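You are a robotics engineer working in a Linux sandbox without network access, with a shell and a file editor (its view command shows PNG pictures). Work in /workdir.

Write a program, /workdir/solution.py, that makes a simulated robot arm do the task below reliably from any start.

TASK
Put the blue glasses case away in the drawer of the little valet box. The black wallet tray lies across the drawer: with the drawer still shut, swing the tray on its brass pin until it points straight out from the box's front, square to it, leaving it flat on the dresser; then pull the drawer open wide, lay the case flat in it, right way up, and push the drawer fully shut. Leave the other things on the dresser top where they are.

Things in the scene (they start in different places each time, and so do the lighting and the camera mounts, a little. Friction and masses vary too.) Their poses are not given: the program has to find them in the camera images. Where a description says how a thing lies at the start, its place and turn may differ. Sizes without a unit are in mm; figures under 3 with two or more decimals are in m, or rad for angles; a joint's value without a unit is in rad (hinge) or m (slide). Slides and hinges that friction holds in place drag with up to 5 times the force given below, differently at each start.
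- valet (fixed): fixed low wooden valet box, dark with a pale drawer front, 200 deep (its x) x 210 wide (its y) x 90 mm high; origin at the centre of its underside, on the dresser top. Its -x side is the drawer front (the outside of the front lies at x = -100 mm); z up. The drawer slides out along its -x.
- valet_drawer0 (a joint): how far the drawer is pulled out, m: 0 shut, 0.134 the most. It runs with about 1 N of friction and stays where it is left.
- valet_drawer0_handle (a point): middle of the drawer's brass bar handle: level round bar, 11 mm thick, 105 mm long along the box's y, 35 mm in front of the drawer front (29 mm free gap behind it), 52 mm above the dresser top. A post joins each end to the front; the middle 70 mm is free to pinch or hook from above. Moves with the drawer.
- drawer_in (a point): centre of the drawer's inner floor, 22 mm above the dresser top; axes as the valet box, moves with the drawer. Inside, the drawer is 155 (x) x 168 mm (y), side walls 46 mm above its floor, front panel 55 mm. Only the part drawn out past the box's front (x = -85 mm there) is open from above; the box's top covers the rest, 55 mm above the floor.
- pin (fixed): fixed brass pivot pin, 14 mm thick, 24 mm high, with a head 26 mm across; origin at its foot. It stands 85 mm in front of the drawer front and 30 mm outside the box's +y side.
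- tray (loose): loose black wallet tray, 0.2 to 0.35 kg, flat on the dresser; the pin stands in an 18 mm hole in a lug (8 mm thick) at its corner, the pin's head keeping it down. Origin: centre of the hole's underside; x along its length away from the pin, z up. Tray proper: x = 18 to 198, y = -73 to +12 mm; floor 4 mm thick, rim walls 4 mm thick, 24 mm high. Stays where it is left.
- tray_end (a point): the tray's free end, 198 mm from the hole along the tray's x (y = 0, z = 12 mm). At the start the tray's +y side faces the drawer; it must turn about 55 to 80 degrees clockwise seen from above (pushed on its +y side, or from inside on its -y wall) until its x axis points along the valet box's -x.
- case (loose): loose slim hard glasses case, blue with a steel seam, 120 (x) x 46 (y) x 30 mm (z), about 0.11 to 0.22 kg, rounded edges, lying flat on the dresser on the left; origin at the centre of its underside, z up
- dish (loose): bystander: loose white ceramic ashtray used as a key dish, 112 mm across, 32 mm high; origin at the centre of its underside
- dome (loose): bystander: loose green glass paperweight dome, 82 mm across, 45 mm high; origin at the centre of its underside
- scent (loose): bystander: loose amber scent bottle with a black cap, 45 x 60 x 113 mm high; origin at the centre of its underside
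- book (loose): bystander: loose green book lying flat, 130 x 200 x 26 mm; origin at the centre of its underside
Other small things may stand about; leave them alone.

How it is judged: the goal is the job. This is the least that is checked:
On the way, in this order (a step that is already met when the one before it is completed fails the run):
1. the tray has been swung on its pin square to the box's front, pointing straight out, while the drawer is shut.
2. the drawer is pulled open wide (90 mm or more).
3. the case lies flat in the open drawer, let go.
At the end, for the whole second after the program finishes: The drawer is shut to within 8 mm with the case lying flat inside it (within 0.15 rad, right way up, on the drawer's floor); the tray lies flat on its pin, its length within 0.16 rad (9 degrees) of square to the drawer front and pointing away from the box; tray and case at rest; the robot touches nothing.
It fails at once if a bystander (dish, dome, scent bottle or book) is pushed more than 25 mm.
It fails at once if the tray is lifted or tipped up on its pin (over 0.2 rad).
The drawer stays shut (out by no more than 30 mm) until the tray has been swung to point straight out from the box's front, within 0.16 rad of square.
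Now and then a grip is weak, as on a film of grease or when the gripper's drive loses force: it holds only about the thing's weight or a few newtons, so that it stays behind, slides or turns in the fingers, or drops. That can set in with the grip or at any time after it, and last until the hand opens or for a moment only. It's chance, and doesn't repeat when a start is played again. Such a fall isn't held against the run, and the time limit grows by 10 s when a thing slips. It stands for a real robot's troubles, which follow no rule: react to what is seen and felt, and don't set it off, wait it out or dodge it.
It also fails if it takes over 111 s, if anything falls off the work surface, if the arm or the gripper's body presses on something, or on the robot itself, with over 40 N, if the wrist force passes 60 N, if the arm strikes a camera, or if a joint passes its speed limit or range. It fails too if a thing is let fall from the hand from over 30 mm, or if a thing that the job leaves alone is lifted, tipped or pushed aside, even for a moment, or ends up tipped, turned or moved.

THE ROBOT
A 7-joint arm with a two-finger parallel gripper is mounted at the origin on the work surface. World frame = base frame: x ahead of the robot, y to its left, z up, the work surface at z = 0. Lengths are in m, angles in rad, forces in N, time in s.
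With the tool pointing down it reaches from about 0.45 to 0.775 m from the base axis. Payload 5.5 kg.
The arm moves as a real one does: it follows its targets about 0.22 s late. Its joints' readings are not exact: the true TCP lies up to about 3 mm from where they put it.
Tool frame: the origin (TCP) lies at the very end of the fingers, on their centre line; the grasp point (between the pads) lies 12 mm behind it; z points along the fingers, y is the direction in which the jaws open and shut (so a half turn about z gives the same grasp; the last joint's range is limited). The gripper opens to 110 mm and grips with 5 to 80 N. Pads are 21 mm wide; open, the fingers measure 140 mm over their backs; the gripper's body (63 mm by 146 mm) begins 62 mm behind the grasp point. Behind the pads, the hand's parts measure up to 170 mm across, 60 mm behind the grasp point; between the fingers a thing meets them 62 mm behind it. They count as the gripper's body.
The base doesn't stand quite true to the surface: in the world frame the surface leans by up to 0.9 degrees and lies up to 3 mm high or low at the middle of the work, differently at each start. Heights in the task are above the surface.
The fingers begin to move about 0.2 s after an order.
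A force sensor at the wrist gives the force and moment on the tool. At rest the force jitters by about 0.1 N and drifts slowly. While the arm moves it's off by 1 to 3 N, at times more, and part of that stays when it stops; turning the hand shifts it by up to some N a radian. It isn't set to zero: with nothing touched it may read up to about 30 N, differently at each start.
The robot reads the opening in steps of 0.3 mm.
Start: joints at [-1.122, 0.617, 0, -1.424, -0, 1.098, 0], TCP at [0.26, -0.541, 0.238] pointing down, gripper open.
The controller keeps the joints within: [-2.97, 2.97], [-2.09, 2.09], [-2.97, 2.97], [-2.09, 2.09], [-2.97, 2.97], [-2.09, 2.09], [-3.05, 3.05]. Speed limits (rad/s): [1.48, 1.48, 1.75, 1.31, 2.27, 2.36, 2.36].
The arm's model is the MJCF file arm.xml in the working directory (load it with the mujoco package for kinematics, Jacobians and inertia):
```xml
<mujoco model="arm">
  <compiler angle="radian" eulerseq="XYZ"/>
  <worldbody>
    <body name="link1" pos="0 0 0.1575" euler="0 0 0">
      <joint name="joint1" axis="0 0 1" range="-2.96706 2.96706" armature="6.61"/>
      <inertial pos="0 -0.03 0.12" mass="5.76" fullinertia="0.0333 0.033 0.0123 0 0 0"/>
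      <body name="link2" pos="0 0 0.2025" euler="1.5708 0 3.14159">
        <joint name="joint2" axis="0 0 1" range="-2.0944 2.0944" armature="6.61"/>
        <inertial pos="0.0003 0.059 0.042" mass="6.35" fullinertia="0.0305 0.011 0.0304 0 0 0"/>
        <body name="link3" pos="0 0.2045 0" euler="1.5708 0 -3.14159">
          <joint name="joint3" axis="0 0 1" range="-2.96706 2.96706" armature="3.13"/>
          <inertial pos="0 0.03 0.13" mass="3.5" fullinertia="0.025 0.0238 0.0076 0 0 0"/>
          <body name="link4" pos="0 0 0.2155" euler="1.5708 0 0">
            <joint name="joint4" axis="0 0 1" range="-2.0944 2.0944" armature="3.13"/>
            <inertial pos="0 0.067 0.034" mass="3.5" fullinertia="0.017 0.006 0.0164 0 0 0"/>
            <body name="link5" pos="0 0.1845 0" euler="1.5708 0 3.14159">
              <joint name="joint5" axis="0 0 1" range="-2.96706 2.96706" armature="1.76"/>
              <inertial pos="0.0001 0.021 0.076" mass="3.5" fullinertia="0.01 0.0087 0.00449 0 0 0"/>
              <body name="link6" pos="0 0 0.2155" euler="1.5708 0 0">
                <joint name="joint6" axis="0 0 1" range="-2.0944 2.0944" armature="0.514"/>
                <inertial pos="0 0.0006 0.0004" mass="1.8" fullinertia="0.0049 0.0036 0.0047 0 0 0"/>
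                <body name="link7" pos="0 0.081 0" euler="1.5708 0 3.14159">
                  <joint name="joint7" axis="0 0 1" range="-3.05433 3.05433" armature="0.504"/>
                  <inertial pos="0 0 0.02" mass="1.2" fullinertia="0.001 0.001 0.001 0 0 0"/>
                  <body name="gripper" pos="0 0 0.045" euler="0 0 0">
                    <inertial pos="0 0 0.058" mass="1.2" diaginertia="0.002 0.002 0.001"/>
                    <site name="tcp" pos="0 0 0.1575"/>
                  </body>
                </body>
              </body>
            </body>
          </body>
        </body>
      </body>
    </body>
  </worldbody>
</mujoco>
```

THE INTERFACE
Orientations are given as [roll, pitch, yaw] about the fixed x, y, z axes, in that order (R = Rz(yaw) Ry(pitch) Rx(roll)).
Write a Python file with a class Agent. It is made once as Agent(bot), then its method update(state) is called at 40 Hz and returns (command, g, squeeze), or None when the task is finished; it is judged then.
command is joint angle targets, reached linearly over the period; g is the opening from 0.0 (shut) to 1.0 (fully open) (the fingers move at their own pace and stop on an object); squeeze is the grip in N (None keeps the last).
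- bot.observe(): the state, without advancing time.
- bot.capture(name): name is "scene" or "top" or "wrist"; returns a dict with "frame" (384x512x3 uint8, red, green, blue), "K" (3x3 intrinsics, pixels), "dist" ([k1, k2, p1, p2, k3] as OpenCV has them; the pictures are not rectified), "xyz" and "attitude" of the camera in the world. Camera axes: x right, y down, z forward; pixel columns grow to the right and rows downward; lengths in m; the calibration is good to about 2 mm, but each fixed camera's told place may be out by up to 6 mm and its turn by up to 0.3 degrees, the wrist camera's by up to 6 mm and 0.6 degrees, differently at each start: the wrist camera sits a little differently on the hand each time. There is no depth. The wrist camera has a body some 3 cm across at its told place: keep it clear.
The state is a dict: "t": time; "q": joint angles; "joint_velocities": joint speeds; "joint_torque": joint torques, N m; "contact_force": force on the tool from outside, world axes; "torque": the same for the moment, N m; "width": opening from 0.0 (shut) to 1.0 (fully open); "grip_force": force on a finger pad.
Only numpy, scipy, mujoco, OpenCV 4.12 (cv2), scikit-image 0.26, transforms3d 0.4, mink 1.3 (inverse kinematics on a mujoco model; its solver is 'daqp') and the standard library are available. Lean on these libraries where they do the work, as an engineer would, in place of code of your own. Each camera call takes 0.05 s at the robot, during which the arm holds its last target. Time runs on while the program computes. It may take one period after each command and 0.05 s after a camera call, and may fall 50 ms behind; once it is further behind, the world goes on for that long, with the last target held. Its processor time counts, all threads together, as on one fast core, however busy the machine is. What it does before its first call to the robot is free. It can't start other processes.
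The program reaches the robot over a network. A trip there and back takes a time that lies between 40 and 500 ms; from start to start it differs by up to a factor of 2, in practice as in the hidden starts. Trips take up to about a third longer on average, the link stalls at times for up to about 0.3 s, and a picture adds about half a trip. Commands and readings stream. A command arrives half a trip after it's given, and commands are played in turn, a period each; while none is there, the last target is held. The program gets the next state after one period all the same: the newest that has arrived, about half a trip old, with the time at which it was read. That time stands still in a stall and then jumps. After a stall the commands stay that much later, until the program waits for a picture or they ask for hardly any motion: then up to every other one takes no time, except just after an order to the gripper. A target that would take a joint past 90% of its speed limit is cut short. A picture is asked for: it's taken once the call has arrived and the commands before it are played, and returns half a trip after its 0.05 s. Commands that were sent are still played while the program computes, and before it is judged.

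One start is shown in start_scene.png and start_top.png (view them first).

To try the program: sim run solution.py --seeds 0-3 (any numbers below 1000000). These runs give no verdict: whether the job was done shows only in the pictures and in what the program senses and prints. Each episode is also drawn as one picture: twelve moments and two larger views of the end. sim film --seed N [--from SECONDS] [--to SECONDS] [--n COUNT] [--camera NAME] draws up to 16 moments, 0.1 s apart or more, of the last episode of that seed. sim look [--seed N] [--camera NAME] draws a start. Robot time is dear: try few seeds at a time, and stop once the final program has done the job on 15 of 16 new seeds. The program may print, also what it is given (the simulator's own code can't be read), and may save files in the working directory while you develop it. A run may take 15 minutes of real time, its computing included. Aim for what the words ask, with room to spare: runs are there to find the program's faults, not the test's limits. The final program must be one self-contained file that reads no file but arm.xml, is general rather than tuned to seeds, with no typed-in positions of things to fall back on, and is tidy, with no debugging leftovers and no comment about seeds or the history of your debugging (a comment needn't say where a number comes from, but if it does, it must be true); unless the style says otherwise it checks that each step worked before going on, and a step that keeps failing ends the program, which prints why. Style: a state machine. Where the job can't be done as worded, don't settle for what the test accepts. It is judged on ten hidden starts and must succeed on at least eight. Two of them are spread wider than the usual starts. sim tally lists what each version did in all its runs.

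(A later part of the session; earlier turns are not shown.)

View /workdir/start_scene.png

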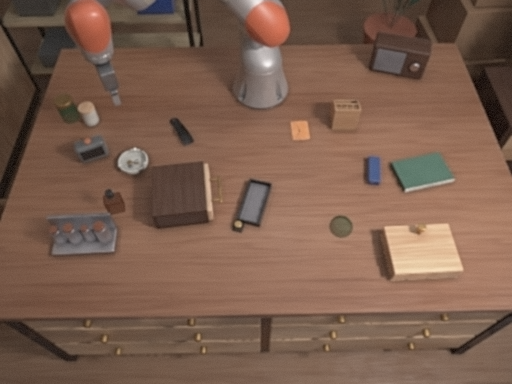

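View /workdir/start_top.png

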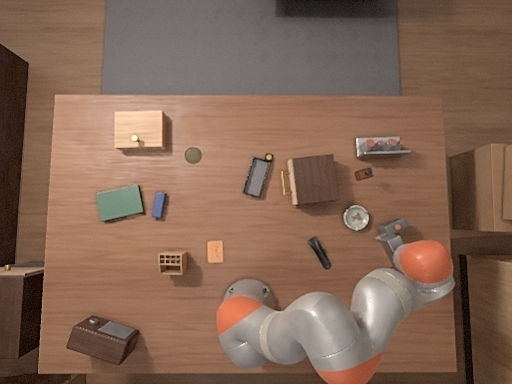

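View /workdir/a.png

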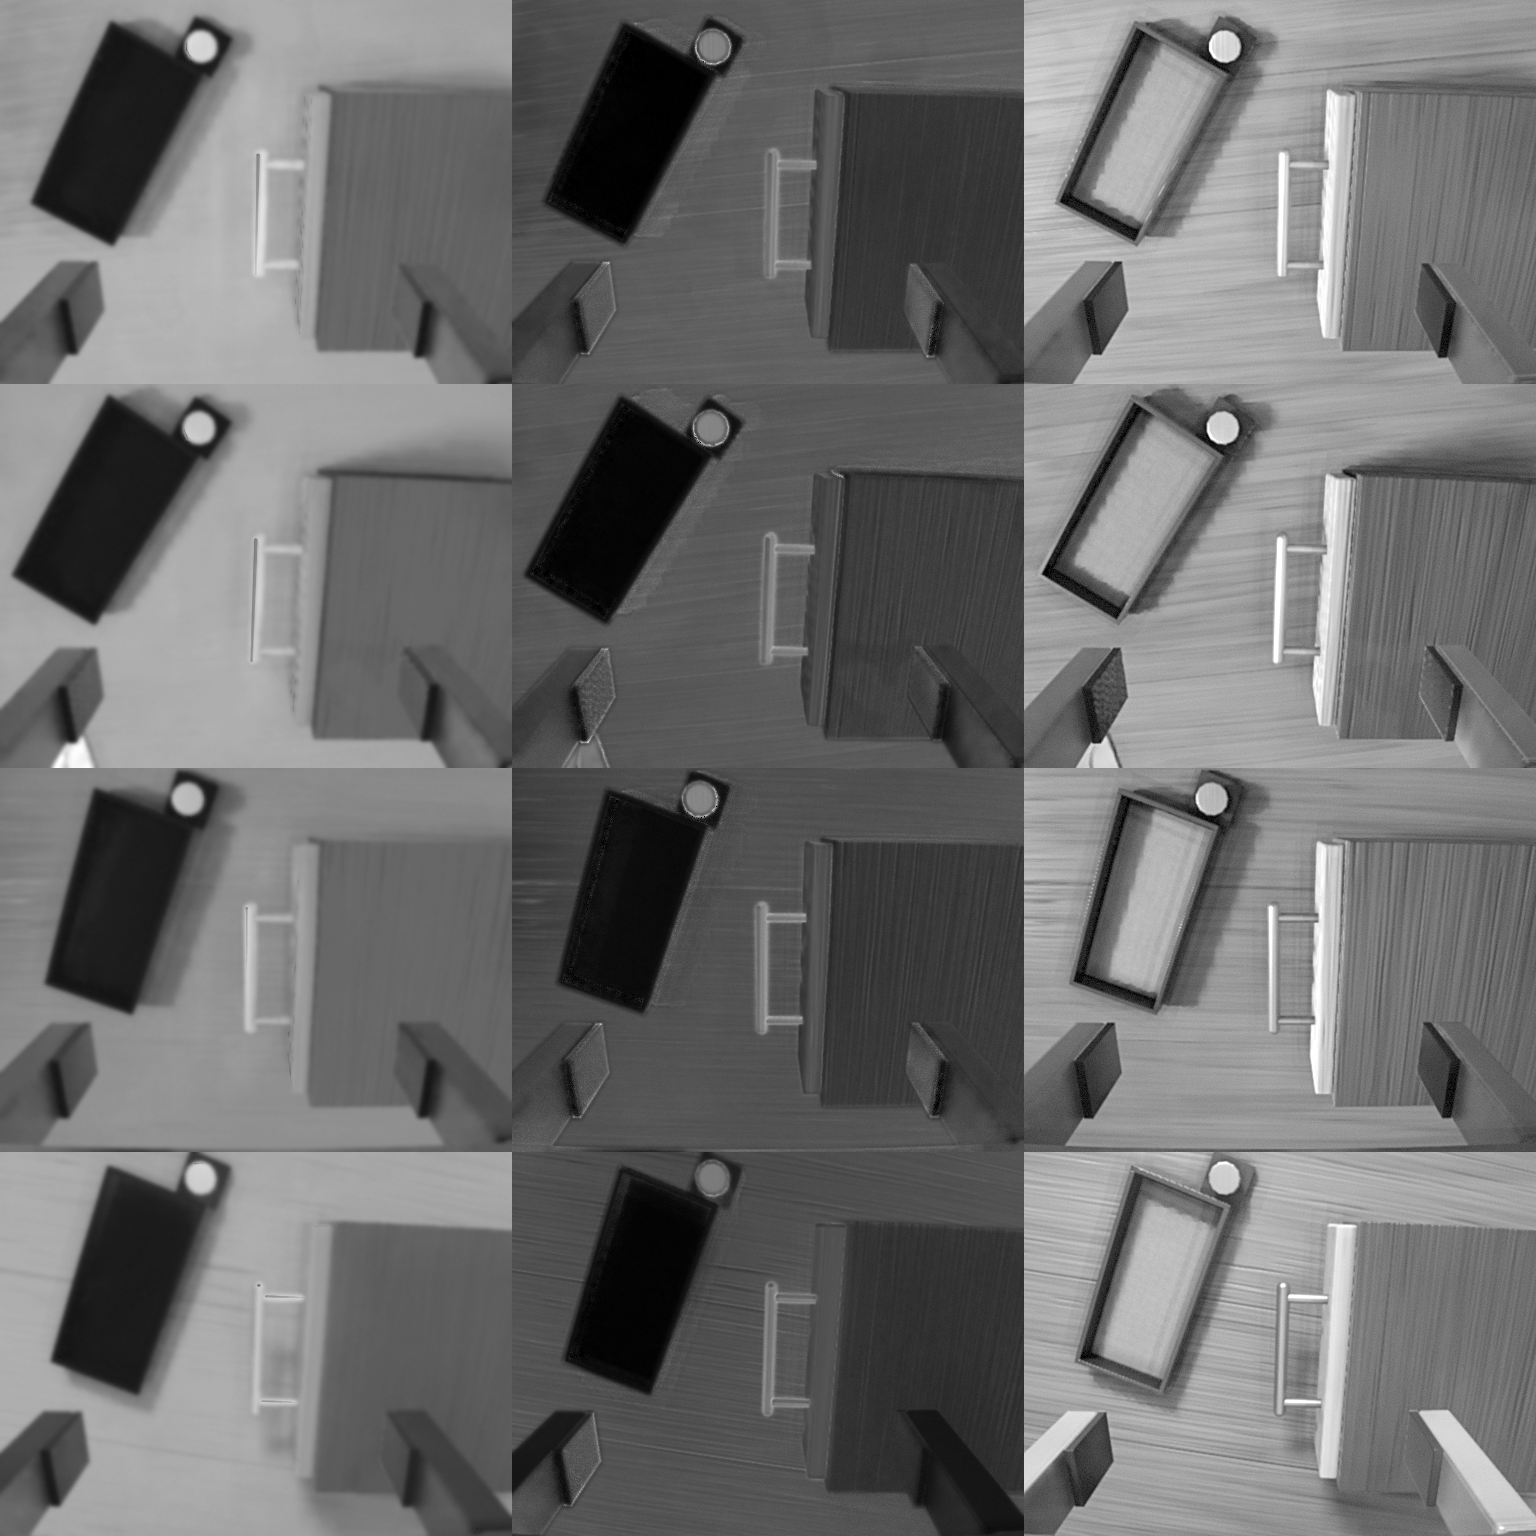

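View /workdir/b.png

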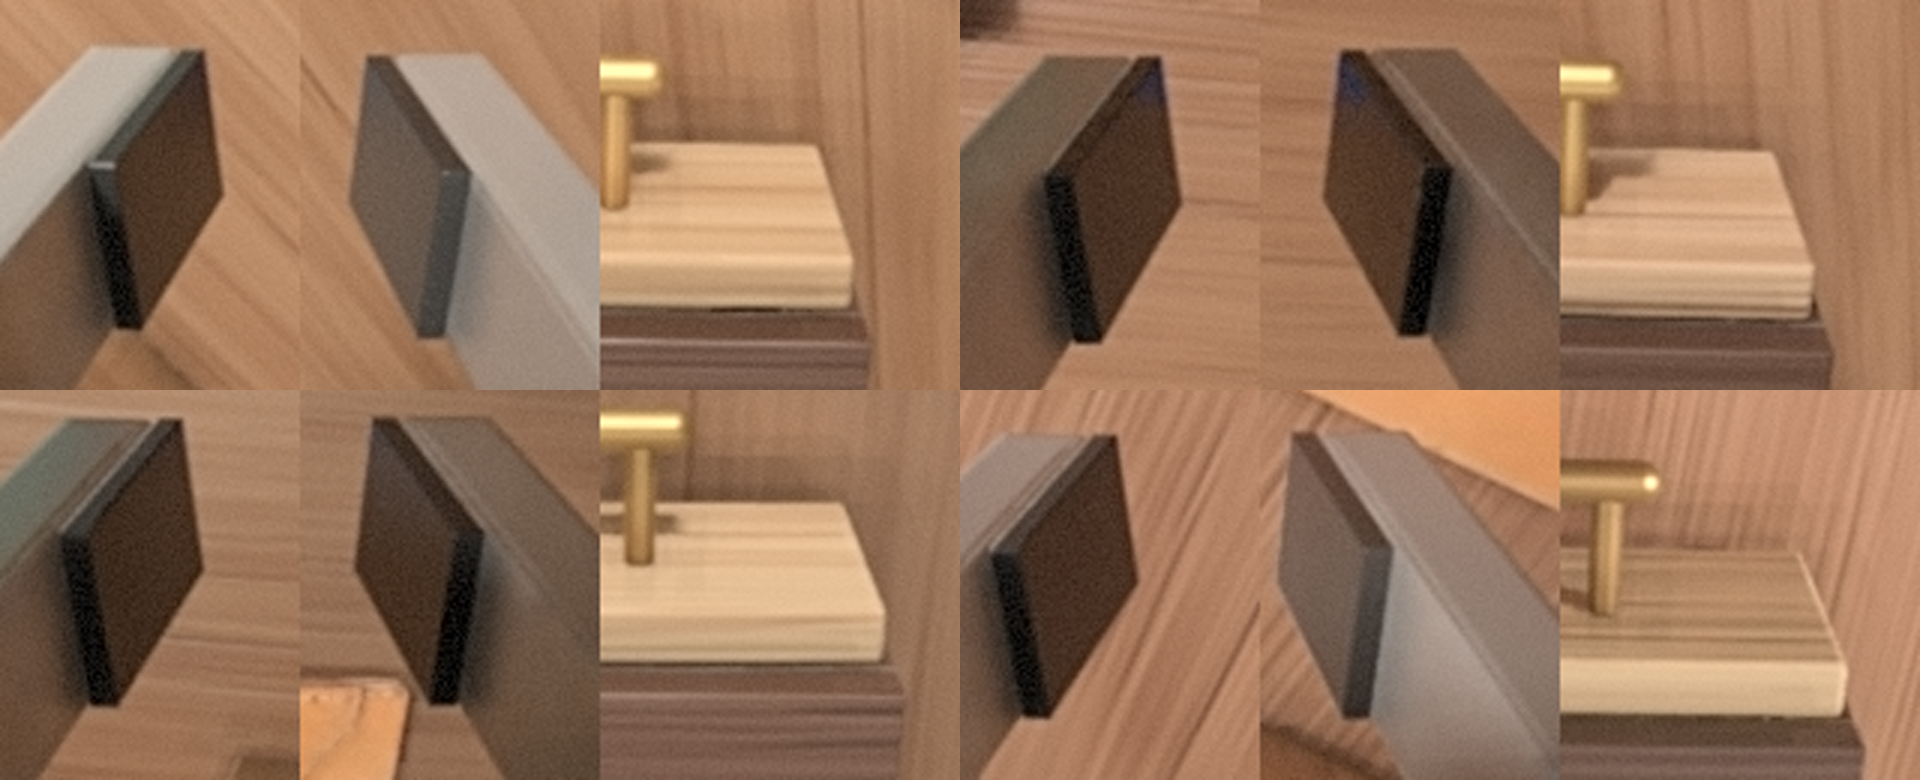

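```bash
cd /workdir; cat > dev/p1.py <<'E'
"""Puts the glasses case away in the drawer of the valet box.

The top camera finds the things roughly.  The wrist camera then measures them by fitting
their known outlines, together with its own seat on the hand and the lean of the dresser.
A state machine (Agent) swings the tray, opens the drawer, lays the case in and shuts the
drawer, and looks at the result of each step before it goes on.
"""
import enum
import itertools
from collections import namedtuple

import cv2
import mink
import mujoco
import numpy as np
from scipy.ndimage import gaussian_filter1d
from scipy.optimize import least_squares
from scipy.spatial.transform import Rotation

cv2.setNumThreads(1)

# The robot.
PERIOD = 0.025
JOINT_SPEEDS = 0.7 * np.array([1.48, 1.48, 1.75, 1.31, 2.27, 2.36, 2.36])
FULL_OPENING = 0.110
PAD_HALF_WIDTH = 0.0105
PAD_LENGTH = 0.024
FINGER_THICKNESS = 0.015
CLOSED_TIPS_HALF = 0.011

# The things, each in its own frame; boxes are (low corner, high corner).
VALET_BODY = ((-0.085, -0.105, 0.0), (0.100, 0.105, 0.090))
DRAWER_FRONT_TOP = 0.077
DRAWER_FLOOR = 0.022
DRAWER_INSIDE = ((-0.085, -0.084), (0.070, 0.084))
HANDLE = np.array([-0.135, 0.0, 0.052])
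HANDLE_HALF = np.array([0.0055, 0.0525, 0.0055])
PIN = np.array([-0.185, 0.135, 0.0])
PIN_HEAD_RADIUS = 0.013
PIN_HEIGHT = 0.024
TRAY_BODY = ((0.018, -0.073, 0.0), (0.198, 0.012, 0.024))
TRAY_WALL = 0.004
CASE_HALF = np.array([0.060, 0.023, 0.015])
CASE_ROUNDING = 0.005


# ---------------------------------------------------------------- geometry

def wrap(angle):
    return (angle + np.pi) % (2 * np.pi) - np.pi


def unit(v):
    return v / np.linalg.norm(v, axis=-1, keepdims=True)


class Frame:
    """A rigid pose; calling it takes points from the frame to its parent."""

    def __init__(self, origin, axes):
        self.origin = np.asarray(origin, float)
        self.axes = axes

    @classmethod
    def of(cls, origin, rpy=(0, 0, 0)):
        return cls(origin, Rotation.from_euler("xyz", rpy).as_matrix())

    def __call__(self, points):
        return np.asarray(points) @ self.axes.T + self.origin

    def __matmul__(self, child):
        return Frame(self(child.origin), self.axes @ child.axes)

    def inverse(self):
        return Frame(-self.origin @ self.axes, self.axes.T)

    @property
    def yaw(self):
        return np.arctan2(self.axes[1, 0], self.axes[0, 0])


def box_corners(low, high):
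    return np.array(list(itertools.product(*zip(low, high))))


# ---------------------------------------------------------------- pictures

# Weights of red, green and blue that make a thing brighter than its surroundings.
WARM = (1, 0, -1)
COLD = (-1, 0, 1)
BRASS = (0, 1, -1)
DARK = (-1, 0, 0)


class Picture:
    def __init__(self, shot, opening):
        self.rgb = shot["frame"].astype(np.float32)
        self.K, self.dist = np.asarray(shot["K"]), np.asarray(shot["dist"])
        self.told = Frame.of(shot["xyz"], shot["attitude"])
        self.opening = opening

    def channel(self, weights):
        return self.rgb @ np.float32(weights)

    def project(self, points):
        """Pixels of points given in the camera's frame."""
        flat = points[..., :2] / points[..., 2:]
        r2 = (flat ** 2).sum(-1, keepdims=True)
        k1, k2, _, _, k3 = self.dist
        return flat * (1 + r2 * (k1 + r2 * (k2 + r2 * k3))) * np.diag(self.K)[:2] + self.K[:2, 2]

    def on_level(self, camera, pixels, height):
        """Where the pixels' rays meet the level plane at a height."""
        flat = cv2.undistortPoints(np.float64(pixels).reshape(-1, 1, 2), self.K, self.dist)[:, 0]
        rays = np.c_[flat, np.ones(len(flat))] @ camera.axes.T
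        return camera.origin + rays * (height - camera.origin[2]) / rays[:, 2:]


# ---------------------------------------------------------------- rough search

CELL = 0.004
GRID_X, GRID_Y = np.meshgrid(np.arange(0.12, 0.96, CELL), np.arange(-0.72, 0.72, CELL), indexing="ij")
WORK_RADII = (0.33, 0.86)

# Templates: weighted rectangles (x from, x to, y from, y to).
VALET_BRIGHTNESS = [(-1.0, (-0.080, 0.095, -0.100, 0.100)), (0.4, (-0.100, -0.087, -0.090, 0.090)),
                    (0.2, (0.103, 0.120, -0.100, 0.100)), (0.2, (-0.080, 0.100, 0.108, 0.125)),
                    (0.2, (-0.080, 0.100, -0.125, -0.108))]
TRAY_GREYNESS = [(1.0, (0.018, 0.198, -0.073, 0.012)), (-0.33, (0.018, 0.198, 0.016, 0.035)),
                 (-0.33, (0.018, 0.198, -0.096, -0.077)), (-0.33, (0.202, 0.220, -0.073, 0.012))]


def plan_view(picture, height):
    """A fixed camera's picture redrawn on the grid, true for things at the given height."""
    points = np.stack([GRID_X, GRID_Y, np.full_like(GRID_X, height)], -1)
    pixels = picture.project(picture.told.inverse()(points)).astype(np.float32)
    return cv2.remap(picture.rgb, pixels, None, cv2.INTER_LINEAR, borderMode=cv2.BORDER_REPLICATE) + 4


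def template(rectangles, yaw, half):
    gx, gy = np.mgrid[-half:half + 1, -half:half + 1] * CELL
    x, y = gx * np.cos(yaw) + gy * np.sin(yaw), gy * np.cos(yaw) - gx * np.sin(yaw)
    kernel = np.zeros(x.shape, np.float32)
    for weight, (x0, x1, y0, y1) in rectangles:
        inside = (x >= x0) & (x <= x1) & (y >= y0) & (y <= y1)
        kernel += weight * inside / inside.sum()
    return kernel


def find_valet(picture):
    """Finds the dark box that has the tray on a pin before it: (x, y, yaw, tray angle) or None."""
    light = np.log(plan_view(picture, VALET_BODY[1][2]).mean(-1))
    light = np.clip(light - np.median(light), -0.6, 0.3)
    low = plan_view(picture, 0.015)
    redness = np.log(low[..., 0] / low[..., 2])
    grey = np.float32(np.clip(1 - redness / np.median(redness), 0, 1))
    radius = np.hypot(GRID_X, GRID_Y)
    outside = (radius < WORK_RADII[0]) | (radius > WORK_RADII[1])

    boxes = []
    for yaw in np.radians(np.arange(-180, 180, 4)):
        score = cv2.filter2D(light, -1, template(VALET_BRIGHTNESS, yaw, 42))
        score[outside] = -np.inf
        cell = np.unravel_index(score.argmax(), score.shape)
        boxes.append((score[cell], GRID_X[cell], GRID_Y[cell], yaw))
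    pairs = []
    for box_score, x, y, yaw in sorted(boxes, reverse=True)[:24]:
        row, column = (Frame.of((x, y, 0), (0, 0, yaw))(PIN)[:2] - (GRID_X[0, 0], GRID_Y[0, 0])) / CELL
        patch = cv2.getRectSubPix(grey, (121, 121), (column, row))
        tray_score, angle = max(((patch * template(TRAY_GREYNESS, yaw + np.pi + a, 60)).sum(), a)
                                for a in np.radians(np.arange(40, 96, 3)))
        if box_score > 0.12 and tray_score > 0.3:
            pairs.append((box_score + 0.3 * tray_score, x, y, yaw, angle))
    return max(pairs)[1:] if pairs else None


def find_case(picture, camera, height):
    """Finds the blue patch most like the case, if it lay at a height: (x, y, yaw, length) or None."""
    red, green, blue = np.moveaxis(cv2.blur(picture.rgb, (2, 2)), -1, 0)
    mask = np.uint8((blue > 1.2 * red + 5) & (blue > 1.1 * green))
    found = []
    for contour in cv2.findContours(mask, cv2.RETR_EXTERNAL, cv2.CHAIN_APPROX_NONE)[0]:
        points = 1000 * picture.on_level(camera, contour, height)[:, :2]
        centre, (length, width), angle = cv2.minAreaRect(np.float32(points))
        if length < width:
            length, width, angle = width, length, angle + 90
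        (x, y), size = np.divide(centre, 1000), np.divide((length, width), 1000)
        misfit = np.abs(np.log((size + 0.002) / (2 * CASE_HALF[:2]))).sum()
        if misfit < 1.3 and x > 0 and WORK_RADII[0] < np.hypot(x, y) < WORK_RADII[1]:
            found.append((misfit, x, y, np.radians(angle), size[0]))
    return min(found)[1:] if found else None


# ---------------------------------------------------------------- outline fitting

# Points on a part's outline, in the part's frame, with directions along and out of it.
Edge = namedtuple("Edge", "points along outward colour")
# The same points with the pixels at which the picture shows the outline, and its normals there.
Match = namedtuple("Match", "picture part points pixels normals")


def straight_edge(start, end, outward, colour, spacing=0.006):
    start, end = np.asarray(start, float), np.asarray(end, float)
    count = max(2, round(np.linalg.norm(end - start) / spacing))
    points = np.linspace(start, end, 2 * count + 3)[2:-2:2]
    return Edge(points, np.tile(unit(end - start), (count, 1)), np.tile(outward, (count, 1)), colour)


def box_outline(low, high, eye, colour, rounding=0.0, axes=(0, 1)):
    """The edges along some axes that bound a rounded box as seen from the eye."""
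    low, high = np.add(low, rounding), np.subtract(high, rounding)
    edges = []
    for axis in axes:
        across = [i for i in range(3) if i != axis]
        if np.all((eye >= low - rounding)[across] & (eye <= high + rounding)[across]):
            continue
        corners = box_corners(low[across], high[across])
        rays = (corners - eye[across]) @ (1, 1j)
        bearings = np.angle(rays / rays.mean())
        for i, side in ((bearings.argmax(), 1j), (bearings.argmin(), -1j)):
            normal = side * rays[i] / abs(rays[i])
            outward, start, end = np.zeros(3), low.copy(), high.copy()
            outward[across] = normal.real, normal.imag
            start[across] = end[across] = corners[i] + rounding * outward[across]
            edges.append(straight_edge(start, end, outward, colour))
    return edges


def part_outline(part, eye, opening):
    if part == "hand":
        edges, x, z = [], PAD_HALF_WIDTH, -PAD_LENGTH
        for side in (-1, 1):
            y = side * opening / 2
            edges += [straight_edge((-x, y, 0), (x, y, 0), (0, -side, 0), DARK, 0.002),
                      straight_edge((x, y, 0), (x, y, z), (1, 0, 0), DARK, 0.003),
                      straight_edge((-x, y, 0), (-x, y + side * 0.010, 0), (-1, 0, 0), COLD, 0.002)]
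        return edges
    if part == "valet":
        (front, side, _), _ = VALET_BODY
        turns = np.linspace(0, 2 * np.pi, 20, endpoint=False)
        radial = np.c_[np.cos(turns), np.sin(turns), 0 * turns]
        head = Edge(PIN + (0, 0, PIN_HEIGHT) + PIN_HEAD_RADIUS * radial,
                    np.cross((0, 0, 1), radial), radial, WARM)
        return box_outline(*VALET_BODY, eye, COLD, axes=(0,)) + [head]
    if part == "drawer":
        return box_outline(HANDLE - HANDLE_HALF, HANDLE + HANDLE_HALF, eye, BRASS, HANDLE_HALF[0], axes=(1,))
    if part == "tray":
        return box_outline(*TRAY_BODY, eye, COLD)
    return box_outline(-CASE_HALF, CASE_HALF, eye, COLD, CASE_ROUNDING, axes=(0, 1, 2))


class Scene:
    """What is known of the scene, and the fitting that improves it from wrist pictures."""

    MIN_CONTRAST = 2.0  # levels per pixel

    def __init__(self, hand_in_camera):
        self.hand_in_camera = hand_in_camera
        self.values = {
            "seat": np.zeros(6),    # the wrist camera's true pose in its told frame
            "valet": np.zeros(6),   # position, and roll, pitch, yaw
            "tray": np.zeros(3),    # play on the pin, and angle still to swing
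            "drawer": np.zeros(1),  # how far it is out
            "case": np.zeros(6),    # centre, and roll, pitch, yaw
        }

    def frame(self, name):
        value = self.values[name]
        if name == "tray":
            return self.frame("valet") @ Frame.of(PIN + (*value[:2], 0), (0, 0, np.pi + value[2]))
        if name == "drawer":
            return self.frame("valet") @ Frame((-value[0], 0, 0), np.eye(3))
        return Frame.of(value[:3], value[3:])

    @property
    def tray_angle(self):
        return self.values["tray"][2]

    @property
    def drawer_out(self):
        return self.values["drawer"][0]

    def surface_height(self, point):
        valet = self.frame("valet")
        return valet.origin[2] - (point[:2] - valet.origin[:2]) @ valet.axes[:2, 2] / valet.axes[2, 2]

    def camera(self, picture):
        return picture.told @ self.frame("seat")

    def in_camera(self, picture, part):
        if part == "hand":
            return self.frame("seat").inverse() @ self.hand_in_camera
        return self.camera(picture).inverse() @ self.frame(part)

    def unhidden(self, picture):
        """Mask of the pixels that are clear of the fingers and of the picture's border."""
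        mask = np.zeros(picture.rgb.shape[:2], np.uint8)
        mask[5:-5, 5:-5] = 1
        x, y = PAD_HALF_WIDTH + 0.003, picture.opening / 2
        for side in (-1, 1):
            corners = box_corners((-x, side * (y - 0.002), 0.002), (x, side * (y + FINGER_THICKNESS + 0.002), -0.06))
            pixels = picture.project(self.in_camera(picture, "hand")(corners))
            cv2.fillConvexPoly(mask, cv2.convexHull(np.int32(pixels)), 0)
        return mask

    def match(self, picture, part, reach):
        """Looks for a part's outline up to `reach` pixels from where it is expected.

        Returns the match and how many points of the outline should be in view.
        """
        pose = self.in_camera(picture, part)
        visible = self.unhidden(picture)
        steps = np.arange(-reach - 4, reach + 4.1, 0.5)
        edges = part_outline(part, pose.inverse().origin, picture.opening)
        channels = {colour: cv2.blur(picture.channel(colour), (3, 3)) for colour in {e.colour for e in edges}}
        found, expected = [], 0
        for edge in edges:
            pixels, ahead, beyond = (picture.project(pose(edge.points + 0.001 * shift))
                                     for shift in (0, edge.along, edge.outward))
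            normals = unit(ahead - pixels) @ [[0, 1], [-1, 0]]
            normals *= np.sign(((beyond - pixels) * normals).sum(1, keepdims=True))
            lines = np.float32(pixels[:, None] + steps[:, None] * normals[:, None])
            profiles = cv2.remap(channels[edge.colour], lines, None, cv2.INTER_LINEAR,
                                 borderMode=cv2.BORDER_REPLICATE)
            fall = -2 * gaussian_filter1d(profiles, 1.6, order=1)
            best = (fall * np.exp(-0.5 * (steps / reach) ** 2))[:, 8:-8].argmax(1) + 8
            before, peak, after = (fall[np.arange(len(best)), best + i] for i in (-1, 0, 1))
            curve = np.minimum(before - 2 * peak + after, -1e-6)
            offsets = steps[best] + np.clip(0.25 * (before - after) / curve, -1, 1)
            seen = cv2.remap(visible, np.float32(pixels[None]), None, cv2.INTER_NEAREST)[0] > 0
            seen |= part == "hand"
            expected += seen.sum()
            rows = np.c_[edge.points, pixels + offsets[:, None] * normals, normals]
            found.append(rows[seen & (peak > self.MIN_CONTRAST)])
        rows = np.vstack(found)
        return Match(picture, part, rows[:, :3], rows[:, 3:5], rows[:, 5:]), expected

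    def errors(self, match):
        pixels = match.picture.project(self.in_camera(match.picture, match.part)(match.points))
        return ((pixels - match.pixels) * match.normals).sum(1)

    def agreement(self, pictures, part, tolerance=2.0):
        """The share of a part's outline that the pictures show where it is expected."""
        hits = total = 0
        for picture in pictures:
            match, expected = self.match(picture, part, 4)
            hits += (np.abs(self.errors(match)) < tolerance).sum()
            total += expected
        return hits / max(total, 12)

    def fit(self, pictures, parts, spreads, reaches):
        """Fits the values named in `spreads`, which tells how far each may stray from where it is."""
        names = list(spreads)
        start = np.concatenate([self.values[name] for name in names])
        scale = np.concatenate([spreads[name] for name in names])
        cuts = np.cumsum([len(spreads[name]) for name in names])[:-1]

        def residuals(x, matches, softness):
            self.values.update(zip(names, np.split(start + scale * x, cuts)))
            errors = np.concatenate([self.errors(match) for match in matches]) / softness
            return np.r_[softness * np.sign(errors) * np.sqrt(np.log1p(errors ** 2)), x]

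        x = np.zeros(len(start))
        for reach in reaches:
            matches = [self.match(picture, part, reach)[0] for picture in pictures for part in parts]
            arguments = matches, reach / 4
            x = least_squares(residuals, x, args=arguments, method="lm", ftol=1e-3, x_scale=1.0).x
            residuals(x, *arguments)
E
cat > dev/t1.py <<'E'
import pickle,glob,time,sys
exec(open('dev/p1.py').read())
np.set_printoptions(precision=2,suppress=True,linewidth=160)
m=mujoco.MjModel.from_xml_path('arm.xml');d=mujoco.MjData(m)
def draw(S,p,parts):
    I=cv2.resize(p.rgb.astype('u1')[:,:,::-1],None,fx=2,fy=2,interpolation=cv2.INTER_CUBIC)
    for part in parts:
        M,_=S.match(p,part,4)
        for u in p.project(S.in_camera(p,part)(M.points)): cv2.circle(I,tuple(np.int32(np.round(u*2+.5))),1,(0,255,0),-1)
        for u in M.pixels: cv2.circle(I,tuple(np.int32(np.round(u*2+.5))),1,(0,0,255),-1)
    return I
rows=[]
for f in sorted(glob.glob('data/c_*')):
    Sh,_=pickle.load(open(f,'rb'));P=[Picture(s[2],s[3]['width']*.11) for s in Sh]
    d.qpos[:]=Sh[2][3]['q'];mujoco.mj_kinematics(m,d)
    S=Scene(P[2].told.inverse()@Frame(d.site_xpos[0].copy(),d.site_xmat[0].reshape(3,3).copy()))
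    t=time.time();x,y,yaw,a=find_valet(P[0]);print('coarse',x,y,yaw,a,find_case(P[0],P[0].told,.025),time.time()-t)
    S.values['valet']=np.array([x,y,0,0,0,yaw]);S.values['tray'][2]=a
    V=[P[3],P[5]];t=time.time()
    seat=[.004]*3+[.006]*3
    S.fit([P[2]]+V,['hand'],{'seat':seat},(25,8,4));print('seat',S.values['seat']*1e3,time.time()-t)
    S.fit(V,['valet','tray'],{'valet':[.02,.02,.005,1e-4,1e-4,.1],'tray':[1e-4,1e-4,.1]},(30,12));print(time.time()-t)
    for V in ([P[3],P[5]],P[3:6]):
        S.fit(V,['hand','valet','tray','drawer'],{'seat':seat,'valet':[.02,.02,.01,.01,.01,.1],'tray':[.002,.002,.1]},(8,4))
        print({k:v*1e3 for k,v in S.values.items() if k!='case'},time.time()-t)
    for part in ['hand','valet','tray','drawer']:
        print(part,[(round(S.agreement([p],part),2),np.round(np.median(S.errors(S.match(p,part,4)[0])),2),np.round(np.std(S.errors(S.match(p,part,4)[0])),2)) for p in V].__repr__().replace('np.float64',''))
    print('touch z',1e3*S.surface_height(S.frame('valet')((-.33,-.06,0))))
    rows.append(np.hstack([draw(S,p,['hand','valet','tray','drawer']) for p in (P[3],P[5])]))
    for p in P[6:8]:
        x,y,yaw,L=find_case(p,S.camera(p),.025);S.values['case']=np.array([x,y,.015,0,0,yaw])
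        S.fit([p],['case'],{'case':[.02,.02,.02,.01,.3,.2]},(12,6,4));c=S.values['case'];print('case',c*1e3,(c[2]-S.surface_height(c))*1e3,S.agreement([p],'case'),np.std(S.errors(S.match(p,'case',4)[0])))
cv2.imwrite('a.png',np.vstack(rows[:2]));cv2.imwrite('b.png',draw(S,p,['case']))
E
python dev/t1.py
```

View /workdir/a.png

```text
coarse 0.5000000000000003 -0.1879999999999995 -1.6755160819145565 1.064650843716541 (np.float64(0.4656231994628906), np.float64(0.3844895324707031), np.float64(0.9528976135789547), np.float64(0.09922065734863281)) 0.37577223777770996
seat [-0.66 -2.96 -2.16  2.85 -2.39 -4.64] 0.0295255184173584
0.06349635124206543
{'seat': array([-0.68, -3.24, -2.09,  0.94, -2.3 , -4.91]), 'valet': array([  494.34,  -197.22,    -2.77,    -2.25,     3.92, -1683.87]), 'tray': array([   0.3 ,    0.75, 1057.65]), 'drawer': array([0.])} 0.13448023796081543
{'seat': array([-0.56, -3.23, -2.06,  1.02, -3.04, -4.44]), 'valet': array([  494.02,  -196.75,    -3.28,    -0.  ,     6.52, -1685.87]), 'tray': array([   0.48,    0.54, 1057.85]), 'drawer': array([0.])} 0.24960684776306152
hand [((0.89), (0.22), (0.29)), ((0.89), (0.22), (0.29)), ((1.0), (-0.12), (0.27))]
valet [((0.62), (-0.21), (1.66)), ((0.58), (0.36), (0.15)), ((1.0), (0.15), (0.42))]
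tray [((0.84), (0.42), (1.32)), ((0.68), (-0.07), (0.54)), ((0.9), (-0.26), (1.2))]
drawer [((0.94), (0.87), (0.47)), ((0.66), (0.82), (1.08)), ((0.94), (1.33), (0.46))]
touch z -1.1303943195250117
case [460.1  383.74  10.37  -0.96  54.53 962.54] 9.920993181026725 1.0 0.21415601973090403
case [459.67 383.87  12.42  -0.54  31.33 963.89] 11.967079302838556 0.9814814814814815 0.7756890369566786
coarse 0.42800000000000027 -0.20799999999999952 -1.6755160819145565 0.9599310885968813 (np.float64(0.46898202514648435), np.float64(0.29212493896484376), np.float64(0.021385759878040932), np.float64(0.10632817077636719)) 0.35941648483276367
seat [-1.56 -2.28  0.93  4.06  0.51  7.8 ] 0.03140616416931152
0.07059526443481445
{'seat': array([-2.96, -2.27,  0.88,  4.31,  8.36,  6.39]), 'valet': array([  419.44,  -215.06,    -0.11,    -9.04,     5.18, -1709.89]), 'tray': array([   0.15,    0.7 , 1004.31]), 'drawer': array([0.])} 0.15795230865478516
{'seat': array([-3.09, -2.23,  1.05,  4.36,  8.49,  6.01]), 'valet': array([  419.4 ,  -214.78,    -0.41,    -6.7 ,     5.98, -1709.96]), 'tray': array([   0.38,    0.56, 1004.32]), 'drawer': array([0.])} 0.28907346725463867
hand [((0.91), (0.35), (0.52)), ((0.96), (0.29), (0.99)), ((1.0), (-0.26), (0.54))]
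valet [((1.0), (-0.14), (0.5)), ((0.33), (0.99), (0.47)), ((1.0), (0.21), (0.5))]
tray [((0.68), (0.33), (1.51)), ((0.09), (-1.68), (0.25)), ((0.89), (-0.32), (1.21))]
drawer [((0.94), (0.84), (0.63)), ((0.88), (0.61), (0.8)), ((0.72), (1.76), (0.71))]
touch z 1.9661307870437292
case [460.64 291.66  11.61   0.13 -26.   114.02] 8.786054483385188 1.0 0.40820585850457886
case [459.04 291.7   13.93   0.04 -37.33 113.58] 11.098938145527953 0.8518518518518519 0.9633301696267805
coarse 0.5400000000000004 -0.34399999999999964 -1.53588974175501 1.2217304763960306 (np.float64(0.4349113159179688), np.float64(0.269847900390625), np.float64(0.046797969652929476), np.float64(0.1030829849243164)) 0.3515748977661133
seat [-0.34  0.66  2.44  2.78  1.82  2.51] 0.027050256729125977
0.06336474418640137
{'seat': array([-0.84,  0.89,  2.37,  4.62,  4.7 ,  1.83]), 'valet': array([  544.05,  -347.34,    -4.89,    -0.6 ,     3.73, -1542.95]), 'tray': array([  -0.07,    0.85, 1208.84]), 'drawer': array([0.])} 0.1524333953857422
{'seat': array([-0.93,  0.97,  2.4 ,  4.89,  4.93,  1.28]), 'valet': array([  543.99,  -347.28,    -5.2 ,    -2.15,     5.56, -1542.78]), 'tray': array([  -0.1 ,    0.91, 1209.52]), 'drawer': array([0.])} 0.2795228958129883
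hand [((1.0), (0.18), (0.32)), ((0.8), (0.23), (0.34)), ((1.0), (-0.05), (0.29))]
valet [((0.6), (0.19), (0.71)), ((0.0), (nan), (nan)), ((1.0), (0.18), (0.48))]
tray [((0.6), (0.56), (1.69)), ((0.12), (-0.3), (0.08)), ((0.9), (-0.36), (1.23))]
drawer [((0.94), (1.26), (0.65)), ((0.94), (1.0), (0.23)), ((0.56), (1.94), (0.71))]
touch z -3.2384592874976916
case [432.18 277.51   3.88   1.06  13.72  92.31] 5.393873008205157 1.0 0.2610979526834238
case [430.69 277.75   5.64  -0.11 -10.38  91.55] 7.14815323973131 0.9629629629629629 0.5575210968666352
coarse 0.5760000000000004 -0.2879999999999996 -1.3962634015954636 1.1693705988362009 (np.float64(0.3991649475097656), np.float64(0.19397933959960936), np.float64(2.070786012882075), np.float64(0.10546236419677735)) 0.36604762077331543
seat [ 3.76 -1.5   0.13  2.72  2.12  2.92] 0.03130674362182617
0.06881356239318848
{'seat': array([ 3.7 , -1.43,  0.22,  3.11,  2.35,  2.91]), 'valet': array([  582.31,  -299.78,    -0.39,   -20.29,    -4.63, -1435.78]), 'tray': array([   0.42,    0.06, 1218.48]), 'drawer': array([0.])} 0.16013503074645996
{'seat': array([ 3.64, -1.34,  0.33,  3.17,  2.42,  3.26]), 'valet': array([  581.92,  -299.68,    -0.77,   -23.14,    -1.35, -1437.29]), 'tray': array([   0.4 ,    0.18, 1219.91]), 'drawer': array([0.])} 0.2752563953399658
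hand [((0.93), (0.17), (0.38)), ((0.85), (0.16), (1.14)), ((0.96), (-0.06), (0.64))]
valet [((1.0), (0.19), (0.58)), ((0.0), (nan), (nan)), ((0.96), (0.35), (0.64))]
tray [((0.6), (0.42), (1.63)), ((0.32), (-0.31), (0.76)), ((0.91), (-0.12), (1.12))]
drawer [((0.44), (3.75), (1.52)), ((0.25), (4.0), (1.96)), ((0.47), (2.29), (1.94))]
touch z 0.17632756357084212
case [ 404.96  185.24    9.82    0.82  -32.14 2066.79] 8.7013291655737 1.0 0.3655141871021211
case [ 404.45  186.18   11.68   -0.73   -7.4  2064.86] 10.555875919255483 1.0 0.43917394890143846
numpy/_core/fromnumeric.py:3860: RuntimeWarning: Mean of empty slice.
  return _methods._mean(a, axis=axis, dtype=dtype,
numpy/_core/_methods.py:144: RuntimeWarning: invalid value encountered in scalar divide
  ret = ret.dtype.type(ret / rcount)
numpy/_core/_methods.py:222: RuntimeWarning: Degrees of freedom <= 0 for slice
  ret = _var(a, axis=axis, dtype=dtype, out=out, ddof=ddof,
numpy/_core/_methods.py:180: RuntimeWarning: invalid value encountered in divide
  arrmean = um.true_divide(arrmean, div, out=arrmean,
numpy/_core/_methods.py:214: RuntimeWarning: invalid value encountered in scalar divide
  ret = ret.dtype.type(ret / rcount)
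```

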